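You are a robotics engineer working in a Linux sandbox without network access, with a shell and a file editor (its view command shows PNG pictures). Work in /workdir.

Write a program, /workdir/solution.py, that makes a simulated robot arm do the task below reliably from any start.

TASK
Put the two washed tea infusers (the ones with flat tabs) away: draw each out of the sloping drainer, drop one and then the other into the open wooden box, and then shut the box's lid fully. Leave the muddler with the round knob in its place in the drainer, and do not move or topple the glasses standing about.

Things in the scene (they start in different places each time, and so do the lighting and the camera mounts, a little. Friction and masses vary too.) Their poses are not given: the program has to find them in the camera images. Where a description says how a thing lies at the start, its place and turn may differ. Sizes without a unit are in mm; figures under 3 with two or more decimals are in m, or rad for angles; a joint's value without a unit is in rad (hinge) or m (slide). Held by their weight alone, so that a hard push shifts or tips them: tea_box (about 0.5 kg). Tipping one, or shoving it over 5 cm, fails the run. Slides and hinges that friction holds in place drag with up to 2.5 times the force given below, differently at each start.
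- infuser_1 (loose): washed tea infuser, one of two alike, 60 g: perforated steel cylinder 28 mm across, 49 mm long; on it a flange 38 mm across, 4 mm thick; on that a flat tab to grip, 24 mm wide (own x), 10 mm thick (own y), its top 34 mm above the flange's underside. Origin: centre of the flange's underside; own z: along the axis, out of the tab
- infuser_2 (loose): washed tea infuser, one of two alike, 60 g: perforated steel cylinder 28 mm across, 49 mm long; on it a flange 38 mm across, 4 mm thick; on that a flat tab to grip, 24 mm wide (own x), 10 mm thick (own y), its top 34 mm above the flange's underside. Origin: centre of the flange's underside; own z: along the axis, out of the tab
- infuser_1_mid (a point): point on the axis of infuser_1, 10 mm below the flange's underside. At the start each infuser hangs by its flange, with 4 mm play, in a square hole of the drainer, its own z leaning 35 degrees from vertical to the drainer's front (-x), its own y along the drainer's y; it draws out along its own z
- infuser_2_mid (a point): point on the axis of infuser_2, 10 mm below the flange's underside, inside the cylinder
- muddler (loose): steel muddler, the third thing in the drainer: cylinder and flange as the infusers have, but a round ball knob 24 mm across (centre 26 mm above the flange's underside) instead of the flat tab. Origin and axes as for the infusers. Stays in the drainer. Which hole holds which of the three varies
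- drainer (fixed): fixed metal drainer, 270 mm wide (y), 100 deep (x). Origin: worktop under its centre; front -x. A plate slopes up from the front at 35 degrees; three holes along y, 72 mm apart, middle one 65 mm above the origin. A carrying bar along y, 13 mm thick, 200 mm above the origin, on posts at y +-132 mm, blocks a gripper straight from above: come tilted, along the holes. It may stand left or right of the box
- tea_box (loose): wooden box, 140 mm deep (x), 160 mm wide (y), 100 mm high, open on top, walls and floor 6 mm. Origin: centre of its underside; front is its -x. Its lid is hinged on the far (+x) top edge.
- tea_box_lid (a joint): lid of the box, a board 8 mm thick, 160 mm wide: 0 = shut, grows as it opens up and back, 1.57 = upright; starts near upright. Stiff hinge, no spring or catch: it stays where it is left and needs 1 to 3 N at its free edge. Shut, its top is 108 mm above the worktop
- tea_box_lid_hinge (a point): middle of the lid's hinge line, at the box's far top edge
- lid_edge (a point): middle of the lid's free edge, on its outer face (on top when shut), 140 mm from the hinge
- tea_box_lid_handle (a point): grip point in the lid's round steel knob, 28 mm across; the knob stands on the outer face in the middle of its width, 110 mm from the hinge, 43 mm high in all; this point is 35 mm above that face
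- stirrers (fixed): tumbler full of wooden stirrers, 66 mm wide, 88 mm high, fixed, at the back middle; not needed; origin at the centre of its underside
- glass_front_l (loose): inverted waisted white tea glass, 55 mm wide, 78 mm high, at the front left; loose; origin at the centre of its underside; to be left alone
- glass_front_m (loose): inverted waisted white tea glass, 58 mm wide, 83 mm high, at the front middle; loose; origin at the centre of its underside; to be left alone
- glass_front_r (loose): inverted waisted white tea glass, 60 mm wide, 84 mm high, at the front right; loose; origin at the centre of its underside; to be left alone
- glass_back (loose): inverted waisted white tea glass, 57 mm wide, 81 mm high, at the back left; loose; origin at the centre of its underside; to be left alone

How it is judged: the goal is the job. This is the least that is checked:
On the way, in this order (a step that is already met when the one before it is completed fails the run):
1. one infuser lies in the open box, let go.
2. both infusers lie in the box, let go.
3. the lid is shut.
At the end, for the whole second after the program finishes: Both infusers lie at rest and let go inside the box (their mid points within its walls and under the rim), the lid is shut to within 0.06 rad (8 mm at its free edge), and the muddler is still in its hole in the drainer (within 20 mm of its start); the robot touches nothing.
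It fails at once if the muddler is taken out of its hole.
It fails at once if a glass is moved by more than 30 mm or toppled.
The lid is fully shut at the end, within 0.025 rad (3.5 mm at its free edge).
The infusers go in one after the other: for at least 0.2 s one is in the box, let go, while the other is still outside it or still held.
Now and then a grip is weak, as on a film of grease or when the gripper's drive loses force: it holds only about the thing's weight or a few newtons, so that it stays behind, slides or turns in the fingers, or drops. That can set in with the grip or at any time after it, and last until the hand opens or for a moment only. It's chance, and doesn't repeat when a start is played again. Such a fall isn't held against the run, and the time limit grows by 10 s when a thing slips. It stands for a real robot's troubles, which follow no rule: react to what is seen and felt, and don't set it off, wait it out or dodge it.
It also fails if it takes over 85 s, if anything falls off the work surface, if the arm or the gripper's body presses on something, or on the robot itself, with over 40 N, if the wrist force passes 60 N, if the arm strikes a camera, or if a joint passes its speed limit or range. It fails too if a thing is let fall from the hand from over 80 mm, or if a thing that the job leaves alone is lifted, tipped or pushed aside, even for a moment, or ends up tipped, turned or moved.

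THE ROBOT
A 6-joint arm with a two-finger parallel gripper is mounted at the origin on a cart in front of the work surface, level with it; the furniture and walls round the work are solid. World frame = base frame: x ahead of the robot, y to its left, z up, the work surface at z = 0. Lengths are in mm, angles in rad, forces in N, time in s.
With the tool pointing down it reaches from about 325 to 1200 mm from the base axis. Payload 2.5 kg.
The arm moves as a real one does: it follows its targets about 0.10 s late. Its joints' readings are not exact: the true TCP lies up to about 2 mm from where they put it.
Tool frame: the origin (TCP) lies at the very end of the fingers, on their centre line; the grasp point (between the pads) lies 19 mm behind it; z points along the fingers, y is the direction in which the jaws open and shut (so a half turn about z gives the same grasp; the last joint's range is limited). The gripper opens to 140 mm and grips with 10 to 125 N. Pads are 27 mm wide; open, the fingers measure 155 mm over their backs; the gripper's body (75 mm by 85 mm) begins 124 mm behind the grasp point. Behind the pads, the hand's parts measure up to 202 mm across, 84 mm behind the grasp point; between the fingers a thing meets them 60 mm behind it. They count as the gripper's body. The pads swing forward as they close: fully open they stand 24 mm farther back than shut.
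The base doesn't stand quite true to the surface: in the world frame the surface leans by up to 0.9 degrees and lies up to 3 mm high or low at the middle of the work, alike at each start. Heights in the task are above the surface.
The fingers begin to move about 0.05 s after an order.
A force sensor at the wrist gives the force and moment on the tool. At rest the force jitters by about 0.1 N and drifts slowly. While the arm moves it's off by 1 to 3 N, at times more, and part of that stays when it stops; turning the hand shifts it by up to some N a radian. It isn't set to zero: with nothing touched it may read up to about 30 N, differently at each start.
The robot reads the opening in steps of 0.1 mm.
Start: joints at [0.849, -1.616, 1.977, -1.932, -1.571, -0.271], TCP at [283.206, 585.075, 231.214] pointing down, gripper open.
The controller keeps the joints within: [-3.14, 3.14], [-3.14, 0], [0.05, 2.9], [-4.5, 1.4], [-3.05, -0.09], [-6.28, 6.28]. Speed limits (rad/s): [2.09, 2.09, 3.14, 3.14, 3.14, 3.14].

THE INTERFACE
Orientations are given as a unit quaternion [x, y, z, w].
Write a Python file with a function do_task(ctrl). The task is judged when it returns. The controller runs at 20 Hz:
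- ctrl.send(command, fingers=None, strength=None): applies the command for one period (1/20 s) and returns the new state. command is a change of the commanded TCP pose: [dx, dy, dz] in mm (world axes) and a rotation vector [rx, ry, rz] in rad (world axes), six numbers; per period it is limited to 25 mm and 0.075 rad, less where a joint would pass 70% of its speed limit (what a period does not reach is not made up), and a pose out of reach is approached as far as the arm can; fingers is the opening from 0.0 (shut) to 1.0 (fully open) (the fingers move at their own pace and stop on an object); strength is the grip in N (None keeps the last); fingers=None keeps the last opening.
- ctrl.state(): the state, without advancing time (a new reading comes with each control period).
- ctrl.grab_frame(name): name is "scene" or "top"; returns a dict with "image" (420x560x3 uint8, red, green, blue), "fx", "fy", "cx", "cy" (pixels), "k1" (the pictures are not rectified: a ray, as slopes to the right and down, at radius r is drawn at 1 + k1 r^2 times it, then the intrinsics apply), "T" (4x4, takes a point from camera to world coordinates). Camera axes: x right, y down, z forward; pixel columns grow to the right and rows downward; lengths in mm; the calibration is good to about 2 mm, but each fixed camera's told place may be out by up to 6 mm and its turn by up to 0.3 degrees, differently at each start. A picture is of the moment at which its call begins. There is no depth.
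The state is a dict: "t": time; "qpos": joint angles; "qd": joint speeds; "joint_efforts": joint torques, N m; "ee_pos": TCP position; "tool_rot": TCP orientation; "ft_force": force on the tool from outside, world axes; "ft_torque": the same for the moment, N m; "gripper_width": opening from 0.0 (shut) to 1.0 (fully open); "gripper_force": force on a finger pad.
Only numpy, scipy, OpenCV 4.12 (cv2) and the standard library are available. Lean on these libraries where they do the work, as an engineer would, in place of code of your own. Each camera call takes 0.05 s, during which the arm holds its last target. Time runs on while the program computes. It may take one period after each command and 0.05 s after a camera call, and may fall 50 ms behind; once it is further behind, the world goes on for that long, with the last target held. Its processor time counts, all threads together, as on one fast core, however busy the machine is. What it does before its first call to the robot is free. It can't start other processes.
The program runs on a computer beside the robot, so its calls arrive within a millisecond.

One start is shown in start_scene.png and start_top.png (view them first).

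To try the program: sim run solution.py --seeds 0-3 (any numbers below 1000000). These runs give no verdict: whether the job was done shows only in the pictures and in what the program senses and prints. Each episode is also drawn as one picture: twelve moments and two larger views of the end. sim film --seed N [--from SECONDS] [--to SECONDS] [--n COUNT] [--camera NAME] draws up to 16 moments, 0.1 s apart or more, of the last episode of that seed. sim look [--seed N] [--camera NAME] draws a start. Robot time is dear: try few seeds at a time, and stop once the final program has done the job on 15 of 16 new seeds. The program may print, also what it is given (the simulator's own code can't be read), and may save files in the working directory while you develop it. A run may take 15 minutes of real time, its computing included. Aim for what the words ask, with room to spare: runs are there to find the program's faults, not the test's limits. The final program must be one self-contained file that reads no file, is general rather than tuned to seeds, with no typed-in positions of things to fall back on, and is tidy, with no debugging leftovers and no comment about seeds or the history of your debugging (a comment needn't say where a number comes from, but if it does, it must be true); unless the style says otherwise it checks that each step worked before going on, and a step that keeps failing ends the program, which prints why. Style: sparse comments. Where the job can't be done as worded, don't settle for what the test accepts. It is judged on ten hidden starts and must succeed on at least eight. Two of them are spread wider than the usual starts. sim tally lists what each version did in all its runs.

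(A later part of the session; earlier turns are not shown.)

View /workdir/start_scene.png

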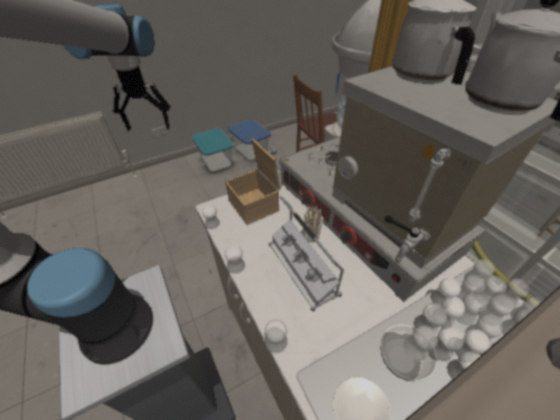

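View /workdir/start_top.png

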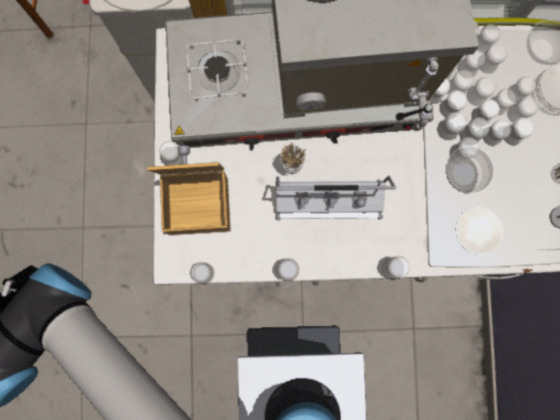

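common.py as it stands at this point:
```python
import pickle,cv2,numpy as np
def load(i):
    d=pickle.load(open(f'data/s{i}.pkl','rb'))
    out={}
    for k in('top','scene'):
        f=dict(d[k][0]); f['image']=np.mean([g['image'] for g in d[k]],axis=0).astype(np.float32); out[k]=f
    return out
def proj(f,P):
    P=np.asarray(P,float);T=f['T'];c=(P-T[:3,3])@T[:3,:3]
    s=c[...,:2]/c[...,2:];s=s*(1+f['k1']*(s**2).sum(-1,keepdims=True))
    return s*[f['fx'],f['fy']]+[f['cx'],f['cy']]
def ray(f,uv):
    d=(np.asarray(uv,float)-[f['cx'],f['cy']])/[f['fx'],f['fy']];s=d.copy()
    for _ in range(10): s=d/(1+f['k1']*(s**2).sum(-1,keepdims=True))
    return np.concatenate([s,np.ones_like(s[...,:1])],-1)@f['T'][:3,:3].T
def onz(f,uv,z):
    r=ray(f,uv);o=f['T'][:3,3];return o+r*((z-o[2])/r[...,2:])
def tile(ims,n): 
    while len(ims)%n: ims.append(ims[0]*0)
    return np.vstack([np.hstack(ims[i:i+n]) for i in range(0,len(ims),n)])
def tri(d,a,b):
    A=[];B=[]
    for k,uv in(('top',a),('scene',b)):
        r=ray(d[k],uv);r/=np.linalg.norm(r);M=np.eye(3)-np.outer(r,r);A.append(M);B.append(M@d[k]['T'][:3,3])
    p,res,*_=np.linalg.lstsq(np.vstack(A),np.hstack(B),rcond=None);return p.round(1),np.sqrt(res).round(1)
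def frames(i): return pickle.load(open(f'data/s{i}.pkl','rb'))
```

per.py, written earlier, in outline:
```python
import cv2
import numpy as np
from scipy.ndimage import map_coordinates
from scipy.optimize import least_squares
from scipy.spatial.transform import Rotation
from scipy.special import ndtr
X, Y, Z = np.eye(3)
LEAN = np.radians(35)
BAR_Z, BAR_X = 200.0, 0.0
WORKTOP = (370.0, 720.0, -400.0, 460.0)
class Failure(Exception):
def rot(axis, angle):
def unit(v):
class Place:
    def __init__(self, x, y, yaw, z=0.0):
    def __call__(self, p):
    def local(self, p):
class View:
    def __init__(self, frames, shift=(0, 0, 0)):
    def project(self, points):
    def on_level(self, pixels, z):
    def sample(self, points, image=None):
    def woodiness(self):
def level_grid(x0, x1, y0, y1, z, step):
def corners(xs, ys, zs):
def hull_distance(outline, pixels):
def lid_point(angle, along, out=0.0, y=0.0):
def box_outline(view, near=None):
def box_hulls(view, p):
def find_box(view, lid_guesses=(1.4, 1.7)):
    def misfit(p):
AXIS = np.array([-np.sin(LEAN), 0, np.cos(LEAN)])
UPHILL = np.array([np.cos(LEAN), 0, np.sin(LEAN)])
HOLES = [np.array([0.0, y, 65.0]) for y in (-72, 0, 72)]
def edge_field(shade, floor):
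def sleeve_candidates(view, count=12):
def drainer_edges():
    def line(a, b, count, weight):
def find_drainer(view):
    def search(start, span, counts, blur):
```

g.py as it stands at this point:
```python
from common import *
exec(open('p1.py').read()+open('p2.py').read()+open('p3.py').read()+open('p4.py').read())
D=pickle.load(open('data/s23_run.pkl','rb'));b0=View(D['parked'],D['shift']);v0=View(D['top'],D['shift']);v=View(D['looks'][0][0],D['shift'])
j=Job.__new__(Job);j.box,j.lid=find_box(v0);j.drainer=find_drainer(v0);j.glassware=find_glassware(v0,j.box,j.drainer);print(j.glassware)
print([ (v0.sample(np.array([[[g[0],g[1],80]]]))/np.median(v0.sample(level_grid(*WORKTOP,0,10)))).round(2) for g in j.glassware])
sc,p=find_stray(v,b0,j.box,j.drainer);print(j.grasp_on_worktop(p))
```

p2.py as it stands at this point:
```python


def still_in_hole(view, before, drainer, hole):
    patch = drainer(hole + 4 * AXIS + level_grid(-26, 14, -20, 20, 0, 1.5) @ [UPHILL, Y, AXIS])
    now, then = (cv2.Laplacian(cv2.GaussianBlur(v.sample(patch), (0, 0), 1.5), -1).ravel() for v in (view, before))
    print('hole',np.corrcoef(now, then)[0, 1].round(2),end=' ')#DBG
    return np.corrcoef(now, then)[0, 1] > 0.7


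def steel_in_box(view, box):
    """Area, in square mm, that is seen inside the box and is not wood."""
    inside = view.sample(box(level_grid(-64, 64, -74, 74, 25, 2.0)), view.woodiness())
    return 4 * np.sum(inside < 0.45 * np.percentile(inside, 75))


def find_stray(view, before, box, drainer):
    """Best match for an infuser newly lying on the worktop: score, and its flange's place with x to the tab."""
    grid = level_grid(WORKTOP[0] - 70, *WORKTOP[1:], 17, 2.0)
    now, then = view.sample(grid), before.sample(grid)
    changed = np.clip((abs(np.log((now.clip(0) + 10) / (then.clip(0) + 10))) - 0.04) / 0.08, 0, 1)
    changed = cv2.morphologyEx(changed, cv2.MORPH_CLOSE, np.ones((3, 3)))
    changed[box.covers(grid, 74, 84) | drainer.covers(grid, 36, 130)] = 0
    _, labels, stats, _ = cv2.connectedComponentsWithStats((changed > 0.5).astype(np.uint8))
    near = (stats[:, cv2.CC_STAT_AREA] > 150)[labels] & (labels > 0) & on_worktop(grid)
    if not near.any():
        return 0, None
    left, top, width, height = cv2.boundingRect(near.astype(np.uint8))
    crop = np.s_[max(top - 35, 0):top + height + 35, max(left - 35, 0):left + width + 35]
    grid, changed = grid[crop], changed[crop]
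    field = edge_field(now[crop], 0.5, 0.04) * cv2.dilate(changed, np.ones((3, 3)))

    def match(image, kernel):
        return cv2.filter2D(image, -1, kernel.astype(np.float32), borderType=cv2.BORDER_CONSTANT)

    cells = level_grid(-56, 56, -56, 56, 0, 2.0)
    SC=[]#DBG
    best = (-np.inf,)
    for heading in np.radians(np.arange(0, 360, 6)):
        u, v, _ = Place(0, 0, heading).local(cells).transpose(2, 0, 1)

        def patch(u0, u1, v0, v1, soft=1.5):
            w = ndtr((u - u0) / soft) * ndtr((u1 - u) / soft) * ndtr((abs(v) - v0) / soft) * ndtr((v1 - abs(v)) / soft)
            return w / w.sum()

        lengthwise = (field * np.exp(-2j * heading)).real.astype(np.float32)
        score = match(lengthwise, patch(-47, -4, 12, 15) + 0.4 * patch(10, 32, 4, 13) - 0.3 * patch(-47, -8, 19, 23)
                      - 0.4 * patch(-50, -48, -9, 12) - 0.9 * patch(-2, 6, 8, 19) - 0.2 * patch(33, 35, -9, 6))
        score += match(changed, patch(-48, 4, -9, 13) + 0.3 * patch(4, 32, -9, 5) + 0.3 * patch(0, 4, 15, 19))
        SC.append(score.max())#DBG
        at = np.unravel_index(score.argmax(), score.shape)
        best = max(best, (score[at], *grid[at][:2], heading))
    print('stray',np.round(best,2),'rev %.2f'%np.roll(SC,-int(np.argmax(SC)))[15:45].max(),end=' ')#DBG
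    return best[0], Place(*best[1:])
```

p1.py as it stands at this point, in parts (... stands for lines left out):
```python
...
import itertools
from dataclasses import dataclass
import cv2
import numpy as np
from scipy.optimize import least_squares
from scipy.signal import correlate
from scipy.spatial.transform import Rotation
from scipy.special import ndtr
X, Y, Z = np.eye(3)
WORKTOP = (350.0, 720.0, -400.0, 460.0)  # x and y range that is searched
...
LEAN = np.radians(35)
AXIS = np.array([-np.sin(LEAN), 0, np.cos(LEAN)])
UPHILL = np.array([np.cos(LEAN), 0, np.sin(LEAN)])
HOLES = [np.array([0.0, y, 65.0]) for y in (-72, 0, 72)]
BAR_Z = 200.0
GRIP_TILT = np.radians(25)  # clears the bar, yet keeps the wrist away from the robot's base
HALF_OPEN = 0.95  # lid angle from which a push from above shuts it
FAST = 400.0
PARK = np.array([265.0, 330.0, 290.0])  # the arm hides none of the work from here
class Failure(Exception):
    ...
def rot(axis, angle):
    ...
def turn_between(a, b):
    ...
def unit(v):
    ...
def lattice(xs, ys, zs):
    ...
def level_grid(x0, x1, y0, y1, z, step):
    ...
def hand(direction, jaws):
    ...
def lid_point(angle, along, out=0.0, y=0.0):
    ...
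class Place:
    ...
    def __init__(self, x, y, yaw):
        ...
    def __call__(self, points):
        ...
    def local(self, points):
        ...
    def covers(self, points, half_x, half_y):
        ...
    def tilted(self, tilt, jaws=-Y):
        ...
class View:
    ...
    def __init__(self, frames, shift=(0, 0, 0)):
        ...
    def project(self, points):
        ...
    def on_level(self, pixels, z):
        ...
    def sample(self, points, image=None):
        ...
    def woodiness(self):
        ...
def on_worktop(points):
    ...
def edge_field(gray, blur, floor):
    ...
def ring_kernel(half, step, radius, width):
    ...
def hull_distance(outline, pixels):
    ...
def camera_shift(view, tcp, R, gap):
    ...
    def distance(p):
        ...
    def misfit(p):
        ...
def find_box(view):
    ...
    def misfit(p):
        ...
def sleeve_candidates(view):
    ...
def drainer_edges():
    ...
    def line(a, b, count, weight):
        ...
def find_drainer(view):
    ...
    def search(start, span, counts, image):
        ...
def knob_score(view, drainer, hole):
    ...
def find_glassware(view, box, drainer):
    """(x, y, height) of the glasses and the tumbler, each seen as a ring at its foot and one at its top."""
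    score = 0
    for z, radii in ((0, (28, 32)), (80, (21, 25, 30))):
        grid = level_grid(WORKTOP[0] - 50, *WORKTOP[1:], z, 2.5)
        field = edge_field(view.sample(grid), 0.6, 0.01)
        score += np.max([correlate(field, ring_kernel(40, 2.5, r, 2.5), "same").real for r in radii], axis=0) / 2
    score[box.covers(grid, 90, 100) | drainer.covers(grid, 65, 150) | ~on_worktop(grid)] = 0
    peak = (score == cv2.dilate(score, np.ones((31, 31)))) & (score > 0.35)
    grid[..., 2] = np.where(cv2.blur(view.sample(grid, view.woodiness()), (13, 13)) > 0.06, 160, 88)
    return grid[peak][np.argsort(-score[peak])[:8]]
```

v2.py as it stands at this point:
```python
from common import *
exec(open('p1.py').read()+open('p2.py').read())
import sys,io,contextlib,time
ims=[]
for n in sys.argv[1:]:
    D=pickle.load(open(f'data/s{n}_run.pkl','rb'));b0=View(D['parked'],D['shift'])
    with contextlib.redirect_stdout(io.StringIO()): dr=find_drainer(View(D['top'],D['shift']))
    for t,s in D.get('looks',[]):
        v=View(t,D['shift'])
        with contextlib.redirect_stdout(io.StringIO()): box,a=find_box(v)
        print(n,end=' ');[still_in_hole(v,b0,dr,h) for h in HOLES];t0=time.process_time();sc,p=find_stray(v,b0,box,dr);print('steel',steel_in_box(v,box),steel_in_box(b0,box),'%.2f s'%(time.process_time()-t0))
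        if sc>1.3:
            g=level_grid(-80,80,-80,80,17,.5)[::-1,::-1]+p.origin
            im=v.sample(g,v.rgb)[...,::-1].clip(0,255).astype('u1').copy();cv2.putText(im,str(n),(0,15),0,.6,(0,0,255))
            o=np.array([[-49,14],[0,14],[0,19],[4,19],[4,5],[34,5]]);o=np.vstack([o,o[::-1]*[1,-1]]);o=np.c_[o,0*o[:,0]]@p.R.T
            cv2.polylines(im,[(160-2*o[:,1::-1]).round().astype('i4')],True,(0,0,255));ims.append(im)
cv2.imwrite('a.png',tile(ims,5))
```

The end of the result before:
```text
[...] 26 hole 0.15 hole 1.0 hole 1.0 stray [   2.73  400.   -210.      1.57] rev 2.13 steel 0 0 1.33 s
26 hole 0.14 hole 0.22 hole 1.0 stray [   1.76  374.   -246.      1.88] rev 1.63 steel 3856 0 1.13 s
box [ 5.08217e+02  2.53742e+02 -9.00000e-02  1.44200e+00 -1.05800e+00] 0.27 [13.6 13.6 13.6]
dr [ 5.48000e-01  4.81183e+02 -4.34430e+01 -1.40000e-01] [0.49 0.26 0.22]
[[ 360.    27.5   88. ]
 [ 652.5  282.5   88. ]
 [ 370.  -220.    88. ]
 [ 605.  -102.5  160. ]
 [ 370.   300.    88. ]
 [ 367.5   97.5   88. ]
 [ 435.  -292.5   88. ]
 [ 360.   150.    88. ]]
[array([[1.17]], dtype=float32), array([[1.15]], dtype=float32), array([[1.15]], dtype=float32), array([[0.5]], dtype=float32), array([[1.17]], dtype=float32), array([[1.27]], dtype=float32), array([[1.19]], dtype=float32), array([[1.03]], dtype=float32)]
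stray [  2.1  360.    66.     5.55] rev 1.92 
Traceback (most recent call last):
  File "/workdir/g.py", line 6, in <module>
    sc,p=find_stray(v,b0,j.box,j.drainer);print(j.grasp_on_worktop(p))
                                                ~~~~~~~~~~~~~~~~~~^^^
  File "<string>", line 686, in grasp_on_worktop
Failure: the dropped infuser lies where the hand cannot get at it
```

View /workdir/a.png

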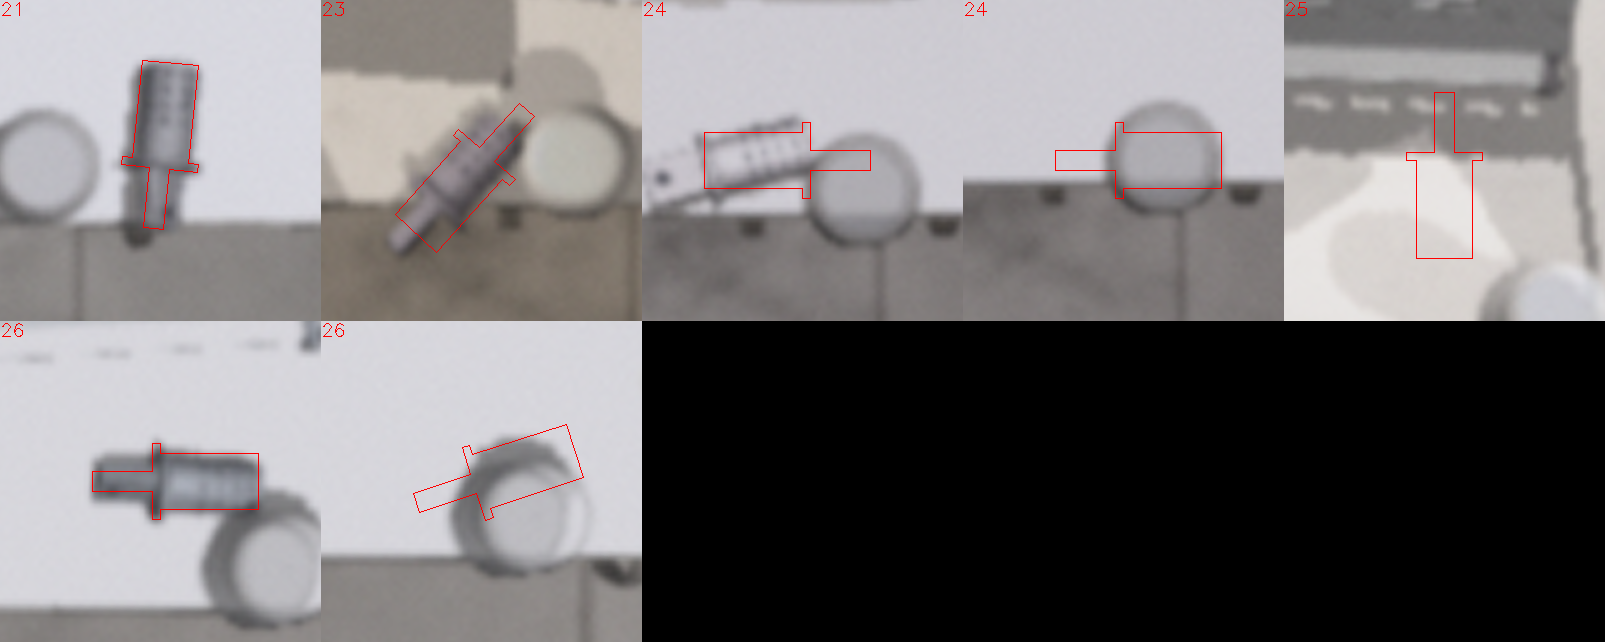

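```bash
cd /workdir; python3 - <<'E'
s=open('/workdir/p2.py').read()
a=s.index("def find_stray")
s=s[:a]+'''@functools.cache
def lying_kernels(heading):
    """Weights over a lying infuser: for edges along it (+) or across it (-) at two turns of its tab, and for its body."""
    u, v, _ = Place(0, 0, heading).local(level_grid(-54, 54, -54, 54, 0, 1.5)).transpose(2, 0, 1)

    def patch(u0, u1, v0, v1):
        weight = np.clip(np.minimum(u - u0, u1 - u) / 3 + 0.5, 0, 1) * np.clip(np.minimum(abs(v) - v0, v1 - abs(v)) / 3 + 0.5, 0, 1)
        return np.float32(weight / weight.sum())

    barrel = patch(-47, -4, 12, 15) + 0.3 * patch(-45, -6, -9, 12) - 0.3 * patch(-47, -8, 19, 23) - 0.4 * patch(-50, -48, -9, 11)
    flange = patch(-2, 6, 13, 19) + patch(-1, 6, -9, 13)
    tabs = [0.5 * patch(10, 30, w - 2, w + 2) - 0.25 * patch(33, 35, -9, w) for w in (6, 11)]
    body = patch(-48, 4, -9, 13) + 0.3 * patch(4, 32, -9, 5) + 0.3 * patch(0, 4, 15, 19)
    return [barrel - 0.6 * flange + tab for tab in tabs], body


def find_stray(view, before, box, drainer, glassware):
    """Best match for an infuser newly lying on the worktop: score, and its flange's place with x to the tab."""
    grid = level_grid(WORKTOP[0] - 70, *WORKTOP[1:], 17, 1.5)
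    now, then = view.sample(grid), before.sample(grid)
    changed = np.clip((abs(np.log((now.clip(0) + 10) / (then.clip(0) + 10))) - 0.03) / 0.05, 0, 1)
    changed = cv2.morphologyEx(changed, cv2.MORPH_CLOSE, np.ones((5, 5)))
    changed[box.covers(grid, 74, 84) | drainer.covers(grid, 36, 130)] = 0
    for x, y, _ in glassware:
        top = view.on_level(view.project(np.array([x, y, 70])), 17)
        changed[np.linalg.norm(grid - top, axis=-1) < 27] = 0
    _, labels, stats, _ = cv2.connectedComponentsWithStats((changed > 0.5).astype(np.uint8))
    near = (stats[:, cv2.CC_STAT_AREA] > 300)[labels] & (labels > 0) & on_worktop(grid)
    if not near.any():
        return 0, None
    left, top, width, height = cv2.boundingRect(near.astype(np.uint8))
    crop = np.s_[max(top - 30, 0):top + height + 30, max(left - 30, 0):left + width + 30]
    grid, changed = grid[crop], changed[crop]
    field = edge_field(now[crop], 0.5, 0.02) * cv2.dilate(changed, np.ones((3, 3)))

    def match(image, kernel):
        return cv2.filter2D(np.float32(image), -1, kernel, borderType=cv2.BORDER_CONSTANT)

    SC=[]#DBG
    best = (-np.inf,)
    for heading in HEADINGS:
        edges, body = lying_kernels(heading)
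        lengthwise = (field * np.exp(-2j * heading)).real
        score = np.maximum(*[match(lengthwise, k) for k in edges]) + match(changed, body)
        SC.append(score.max())#DBG
        at = np.unravel_index(score.argmax(), score.shape)
        best = max(best, (score[at], *grid[at][:2], heading))
    print('stray',np.round(best,2),'rev %.2f'%np.roll(SC,-int(np.argmax(SC)))[12:36].max(),end=' ')#DBG
    return best[0], Place(*best[1:])
'''
s=s.replace("@functools.cache\n","").replace("HEADINGS","np.radians(np.arange(0, 360, 7.5))")
open('/workdir/p2.py','w').write(s)
s=open('/workdir/p1.py').read()
a=s.index("    score[box.covers(grid, 90")
s=s[:a]+'''    gray, woody = view.sample(grid), cv2.blur(view.sample(grid, view.woodiness()), (13, 13)) > 0.06
    shadow = ~woody & (cv2.blur(gray, (7, 7)) < 0.75 * cv2.dilate(cv2.blur(gray, (5, 5)), np.ones((35, 35))))
    score[shadow] *= 0.6
    score[box.covers(grid, 90, 100) | drainer.covers(grid, 65, 150) | ~on_worktop(grid + 10 * X)] = 0
    peak = (score == cv2.dilate(score, np.ones((31, 31)))) & (score > 0.3)
    grid[..., 2] = np.where(woody, 160, 88)
    ranks = np.argsort(-score[peak])
    GS.append(score[peak][ranks])#DBG
    return grid[peak][[i for n, i in enumerate(ranks) if n < 5 or score[peak][i] > 0.5]]
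GS=[]#DBG
'''
open('/workdir/p1.py','w').write(s)
E
cat > v2.py <<'E'
from common import *
exec(open('p1.py').read()+open('p2.py').read())
import sys,io,contextlib,time
ims=[]
for n in sys.argv[1:]:
    D=pickle.load(open(f'data/s{n}_run.pkl','rb'));b0=View(D['parked'],D['shift'])
    with contextlib.redirect_stdout(io.StringIO()): dr=find_drainer(View(D['top'],D['shift']))
    for t,s in D.get('looks',[]):
        v=View(t,D['shift'])
        with contextlib.redirect_stdout(io.StringIO()): box,a=find_box(v)
        gl=find_glassware(v,box,dr)
        for bx in (box,Place(0,0,0)):
          print(n,end=' ');t0=time.process_time();sc,p=find_stray(v,b0,bx,dr,gl);print('%.2f s'%(time.process_time()-t0),GS[-1].round(2))
          if sc>1.4:
            g=level_grid(-65,65,-65,65,17,.5)[::-1,::-1]+p.origin
            im=v.sample(g,v.rgb)[...,::-1].clip(0,255).astype('u1').copy();cv2.putText(im,'%s %.2f'%(n,sc),(0,15),0,.6,(0,0,255))
            o=np.array([[-49,14],[0,14],[0,19],[4,19],[4,5],[34,5]]);o=np.vstack([o,o[::-1]*[1,-1]]);o=np.c_[o,0*o[:,0]]@p.R.T
            cv2.polylines(im,[(130-2*o[:,1::-1]).round().astype('i4')],True,(0,0,255));ims.append(im)
            break
cv2.imwrite('a.png',tile(ims,6))
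E
python3 v2.py 2 3 6 20 21 22 23 24 25 26
cat > g.py <<'E'
from common import *
import per
S=pickle.load(open('set.pkl','rb'))
from p1 import *
ims=[]
for s,v,dr,b,a in S[:40]:
    v.__class__=View;dr.__class__=b.__class__=Place
    g=level_grid(330,720,-400,420,80,2.)[::-1,::-1]
    im=v.sample(g,v.rgb)[...,::-1].clip(0,255).astype('u1').copy()
    for k,p in enumerate(find_glassware(v,b,dr)):
        x,y=int((420-p[1])/2),int((720-p[0])/2)
        cv2.circle(im,(x,y),15,(0,0,255));cv2.putText(im,'%d'%(100*GS[-1][k]),(x-15,y-16),0,.4,(255,0,0))
    ims.append(im)
cv2.imwrite('b.png',tile(ims[:36],4))
E
python3 g.py
```

View /workdir/a.png

View /workdir/b.png

```text
2 stray [1.32e+00 7.09e+02 2.06e+02 1.30e-01] rev 1.31 1.75 s [0.82 0.79 0.75 0.63 0.55 0.45 0.43 0.39 0.31]
2 stray [  3.27 416.5  281.     3.01] rev 2.73 2.84 s [0.82 0.79 0.75 0.63 0.55 0.45 0.43 0.39 0.31]
3 0.13 s [0.85 0.71 0.67 0.66 0.63]
3 stray [   3.18  469.   -233.5     3.01] rev 2.45 1.55 s [0.85 0.71 0.67 0.66 0.63]
6 stray [  1.21 608.5  315.5    0.  ] rev 1.21 1.30 s [0.82 0.64 0.64 0.58 0.41]
6 stray [  2.49 497.5  288.5    3.01] rev 2.40 2.05 s [0.82 0.64 0.64 0.58 0.41]
20 0.14 s [0.68 0.61 0.59 0.5  0.48 0.39 0.38 0.35]
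20 0.15 s [0.68 0.61 0.59 0.5  0.48 0.39 0.38 0.35]
20 0.16 s [0.67 0.61 0.59 0.5  0.47 0.39 0.38 0.35]
20 stray [  2.15 431.5  -77.5    1.57] rev 1.98 1.48 s [0.67 0.61 0.59 0.5  0.47 0.39 0.38 0.35]
21 stray [  3.08 368.5  -59.5    3.14] rev 2.56 1.32 s [0.77 0.66 0.63 0.55 0.54 0.37 0.37 0.34 0.33]
21 0.12 s [0.79 0.66 0.63 0.55 0.54 0.37 0.36 0.35 0.34]
21 stray [  2.46 497.5  165.5    3.14] rev 2.20 1.65 s [0.79 0.66 0.63 0.55 0.54 0.37 0.36 0.35 0.34]
22 stray [   1.84  569.5  -205.      3.14] rev 1.59 1.71 s [0.84 0.63 0.6  0.57 0.57]
22 stray [   1.89  569.5  -205.      3.14] rev 1.59 3.89 s [0.84 0.63 0.61 0.58 0.57]
23 stray [  2.4 359.5  63.5   5.5] rev 2.11 2.63 s [0.71 0.52 0.52 0.51 0.5  0.44 0.37]
24 stray [  2.25 364.    24.5    4.71] rev 2.12 4.88 s [0.7  0.65 0.61 0.6  0.45 0.37]
24 stray [  1.37 709.   120.5    0.  ] rev 1.34 4.58 s [0.77 0.65 0.61 0.6  0.46 0.38]
24 stray [ 2.730e+00  5.590e+02 -1.645e+02  1.300e-01] rev 2.67 4.68 s [0.77 0.65 0.61 0.6  0.46 0.38]
25 stray [   1.66  449.5  -103.      0.  ] rev 1.50 1.21 s [0.56 0.54 0.5  0.48 0.47 0.44 0.44 0.35 0.35 0.35 0.34 0.34 0.33 0.32
 0.31 0.31]
25 stray [   1.81  448.   -167.5     0.  ] rev 1.57 3.81 s [0.56 0.53 0.5  0.48 0.46 0.44 0.37 0.36 0.36 0.36 0.35 0.34 0.34 0.32]
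26 stray [   3.23  401.5  -209.5     1.57] rev 2.53 1.37 s [0.82 0.7  0.64 0.56 0.56 0.31]
26 stray [   1.84  385.   -244.      0.  ] rev 1.69 1.33 s [0.81 0.7  0.63 0.61 0.55 0.32 0.3 ]
```

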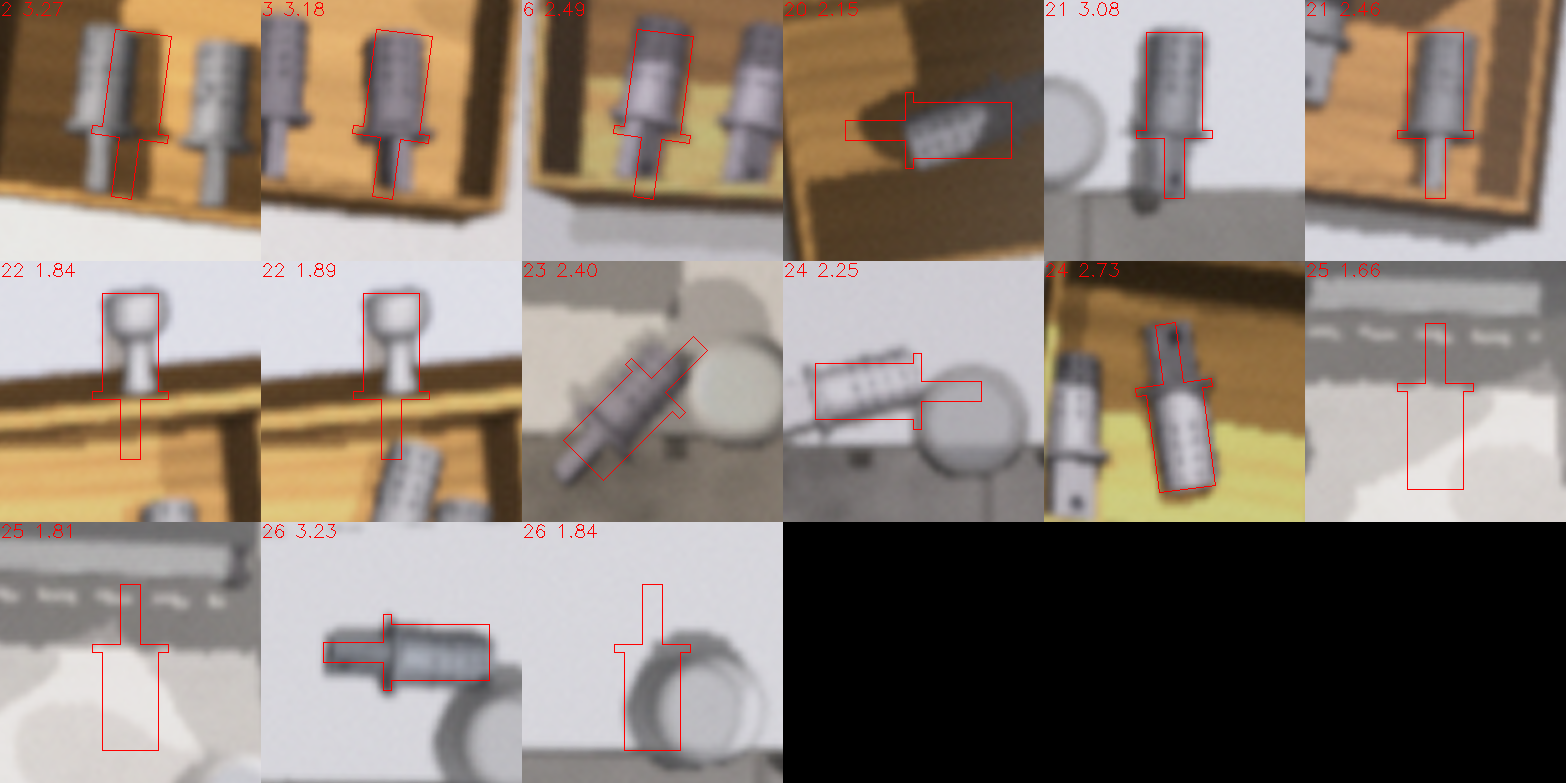

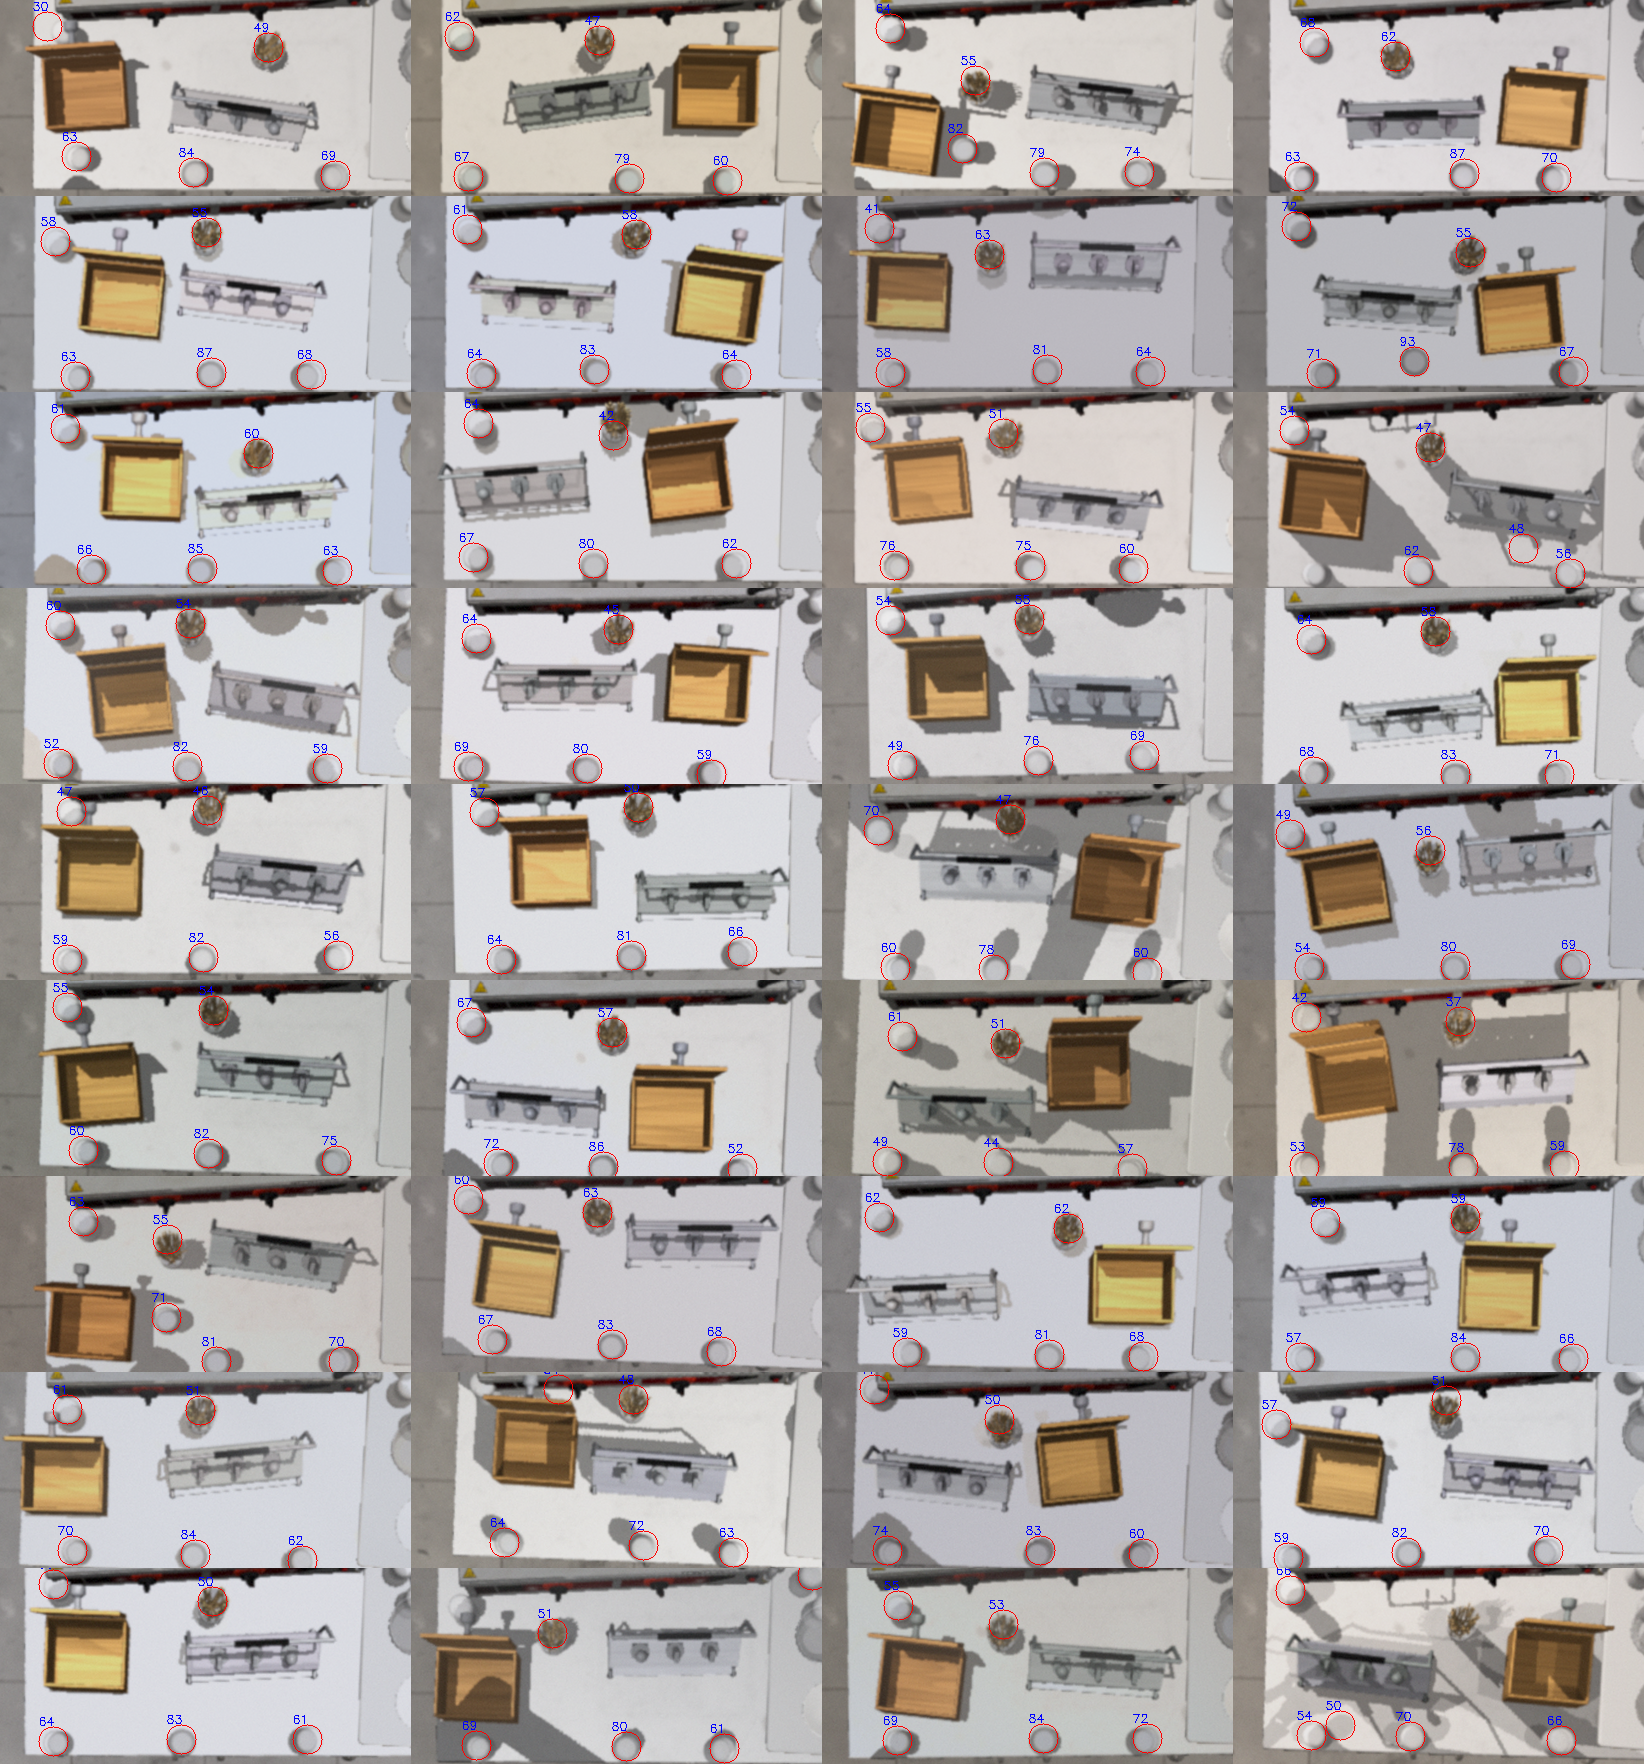

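```bash
cd /workdir; cat > tune.py <<'E'
from common import *
exec(open('p1.py').read()+open('p2.py').read())
import io,contextlib
from scipy.optimize import minimize
from scipy.special import logsumexp
H=np.radians(np.arange(0,360,7.5))
def P(heading):
    u,v,_=Place(0,0,heading).local(level_grid(-57,57,-57,57,0,1.5)).transpose(2,0,1)
    def patch(u0,u1,v0,v1):
        w=np.clip(np.minimum(u-u0,u1-u)/3+.5,0,1)*np.clip(np.minimum(abs(v)-v0,v1-abs(v))/3+.5,0,1);return np.float32(w/w.sum())
    return patch
R={'barrel':(-47,-4,-9,12),'side':(-47,-4,12,15),'beside':(-47,-8,18,22),'foot':(-50,-48,-9,11),'past':(-55,-52,-9,11),'flange':(-1,5,-9,13),'ears':(-1,5,14,19),'tab':(9,31,-9,6),'tabside':(9,31,6,12),'tabout':(12,34,16,21),'tip':(32,36,-9,6)}
K=[[P(h)(*r) for r in R.values()] for h in H]
m=lambda a,k:cv2.filter2D(np.float32(a),-1,k,borderType=cv2.BORDER_CONSTANT)
inst=[]
table={('21',0):(370,-56,3.04),('23',0):(346,88,2.41),('24',0):(356,68,1.8),('26',0):(400,-210,1.5)}
ims=[]
for n in '2 3 6 20 21 22 23 24 25 26'.split():
    D=pickle.load(open(f'data/s{n}_run.pkl','rb'));b0=View(D['parked'],D['shift'])
    for i,(t,s) in enumerate(D['looks']):
        v=View(t,D['shift']);L=[]
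        with contextlib.redirect_stdout(io.StringIO()): box,a=find_box(v)
        if (n,i) in table: L=[table[n,i]]
        elif i==len(D['looks'])-1:
            g=level_grid(-90,90,-100,100,17,1.5)+box.origin;w=v.sample(g,v.woodiness());st=np.float32((w<.5*np.median(w[box.covers(g,60,70)]))&box.covers(g,66,76))
            for _ in range(2):
                best=(-9,)
                for h in np.radians(np.arange(0,360,3)):
                    p=P(h);sc=m(st*2-1,p(-49,0,-9,14)*1372+p(0,4,-9,19)*152+p(4,34,-9,8)*480)/2000;at=np.unravel_index(sc.argmax(),sc.shape);best=max(best,(sc[at],*g[at][:2],h))
                if best[0]>.7:
                    L.append(best[1:]);l=Place(*best[1:]).local(g);st[(l[...,0]>-52)&(l[...,0]<37)&(abs(l[...,1])<17)]=0
        for x,y,h in L:
            g=level_grid(-105,105,-105,105,17,1.5)+[x,y,0];now,then=v.sample(g),b0.sample(g)
            ch=np.clip((abs(np.log((now.clip(0)+10)/(then.clip(0)+10)))-.03)/.05,0,1);ch=cv2.morphologyEx(ch,cv2.MORPH_CLOSE,np.ones((5,5)))
            f=edge_field(now,.5,.015)*cv2.dilate(ch,np.ones((3,3)))
            c=np.s_[40:-40,40:-40]
            F=np.array([[m(a,k)[c] for a in (ch,abs(f),(f*np.exp(-2j*hh)).real) for k in ks] for hh,ks in zip(H,K)]).transpose(0,2,3,1)
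            gg=g[c];dh=abs((H-h+np.pi)%(2*np.pi)-np.pi)[:,None,None]
            good=(np.hypot(gg[...,0]-x,gg[...,1]-y)<4)&(dh<.14);ign=(np.hypot(gg[...,0]-x,gg[...,1]-y)<6)&(dh<.27)&~good
            for x2,y2,h2 in L:
                if (x2,y2)!=(x,y): ign|=np.hypot(gg[...,0]-x2,gg[...,1]-y2)<35
            inst.append((n,F[~ign],good[~ign]))
            g=level_grid(-65,65,-65,65,17,.6)[::-1,::-1]+[x,y,0];im=v.sample(g,v.rgb)[...,::-1].clip(0,255).astype('u1').copy()
            o=np.array([[-49,14],[0,14],[0,19],[4,19],[4,5],[34,5]]);o=np.vstack([o,o[::-1]*[1,-1]]);o=np.c_[o,0*o[:,0]]@rot(Z,h).T
            cv2.polylines(im,[(108-o[:,1::-1]/.6).round().astype('i4')],True,(0,0,255));ims.append(im)
cv2.imwrite('a.png',tile(ims,7))
def fit(I,lam=.004):
    def f(w):
        l=lam*w@w;g=2*lam*w
        for n,F,good in I:
            s=F@np.float32(w);a=logsumexp(s);b=logsumexp(s[good]);l+=(a-b)/len(I);g=g+(np.exp(s-a)@F-np.exp(s[good]-b)@F[good])/len(I)
        return l,g
    return minimize(f,np.zeros(33),jac=True,method='L-BFGS-B',options={'maxiter':60}).x
def ev(w,I): return [(n,round(float((F@w)[g].max()),1),round(float((F@w)[g].max()-(F@w)[~g].max()),1)) for n,F,g in I]
w=fit(inst);np.set_printoptions(suppress=True,linewidth=200);print(list(R));print(w.reshape(3,-1).round(1));print(ev(w,inst))
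for k in range(3): print('cv',ev(fit([x for i,x in enumerate(inst) if i%3!=k]),inst[k::3]))
E
time python3 tune.py
```

View /workdir/a.png

```text
['barrel', 'side', 'beside', 'foot', 'past', 'flange', 'ears', 'tab', 'tabside', 'tabout', 'tip']
[[ 1.8  3.7 -1.3  1.1 -0.2  1.4  2.7  1.8  1.7 -3.6  0.5]
 [ 1.4  3.5 -1.2  1.7 -1.   0.5  1.7  0.8  0.6 -2.9  2.7]
 [ 2.3  1.2  0.5 -0.9 -1.9 -1.4 -0.9  1.7 -1.3  0.8 -1.5]]
[('2', 26.7, 1.4), ('2', 23.5, -1.7), ('3', 28.3, 2.4), ('3', 28.1, 3.6), ('6', 24.4, 0.5), ('6', 23.2, 0.6), ('20', 19.1, -0.2), ('21', 27.0, 1.3), ('21', 23.8, 2.5), ('21', 23.1, 1.1), ('22', 22.2, -0.5), ('22', 23.1, 0.9), ('23', 20.7, -0.2), ('24', 22.5, -0.4), ('24', 26.8, 0.7), ('24', 20.3, -3.0), ('25', 22.0, 1.6), ('25', 23.4, 1.1), ('26', 27.5, 3.8), ('26', 27.3, 3.6), ('26', 23.6, 1.2)]
cv [('2', 28.3, 1.2), ('3', 30.1, 3.8), ('20', 15.4, -4.8), ('21', 25.8, 1.4), ('23', 16.3, -4.0), ('24', 17.1, -7.5), ('26', 29.0, 3.9)]
cv [('2', 20.3, -4.9), ('6', 23.1, -0.4), ('21', 25.4, 1.7), ('22', 19.6, -2.3), ('24', 20.8, -2.5), ('25', 19.9, 0.7), ('26', 26.6, 4.0)]
cv [('3', 27.9, 1.7), ('6', 22.6, -0.6), ('21', 24.7, 2.0), ('22', 23.0, -0.5), ('24', 27.9, 0.5), ('25', 24.5, 0.8), ('26', 23.3, 0.8)]

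real	6m39.307s
user	8m13.581s
sys	0m6.625s
```

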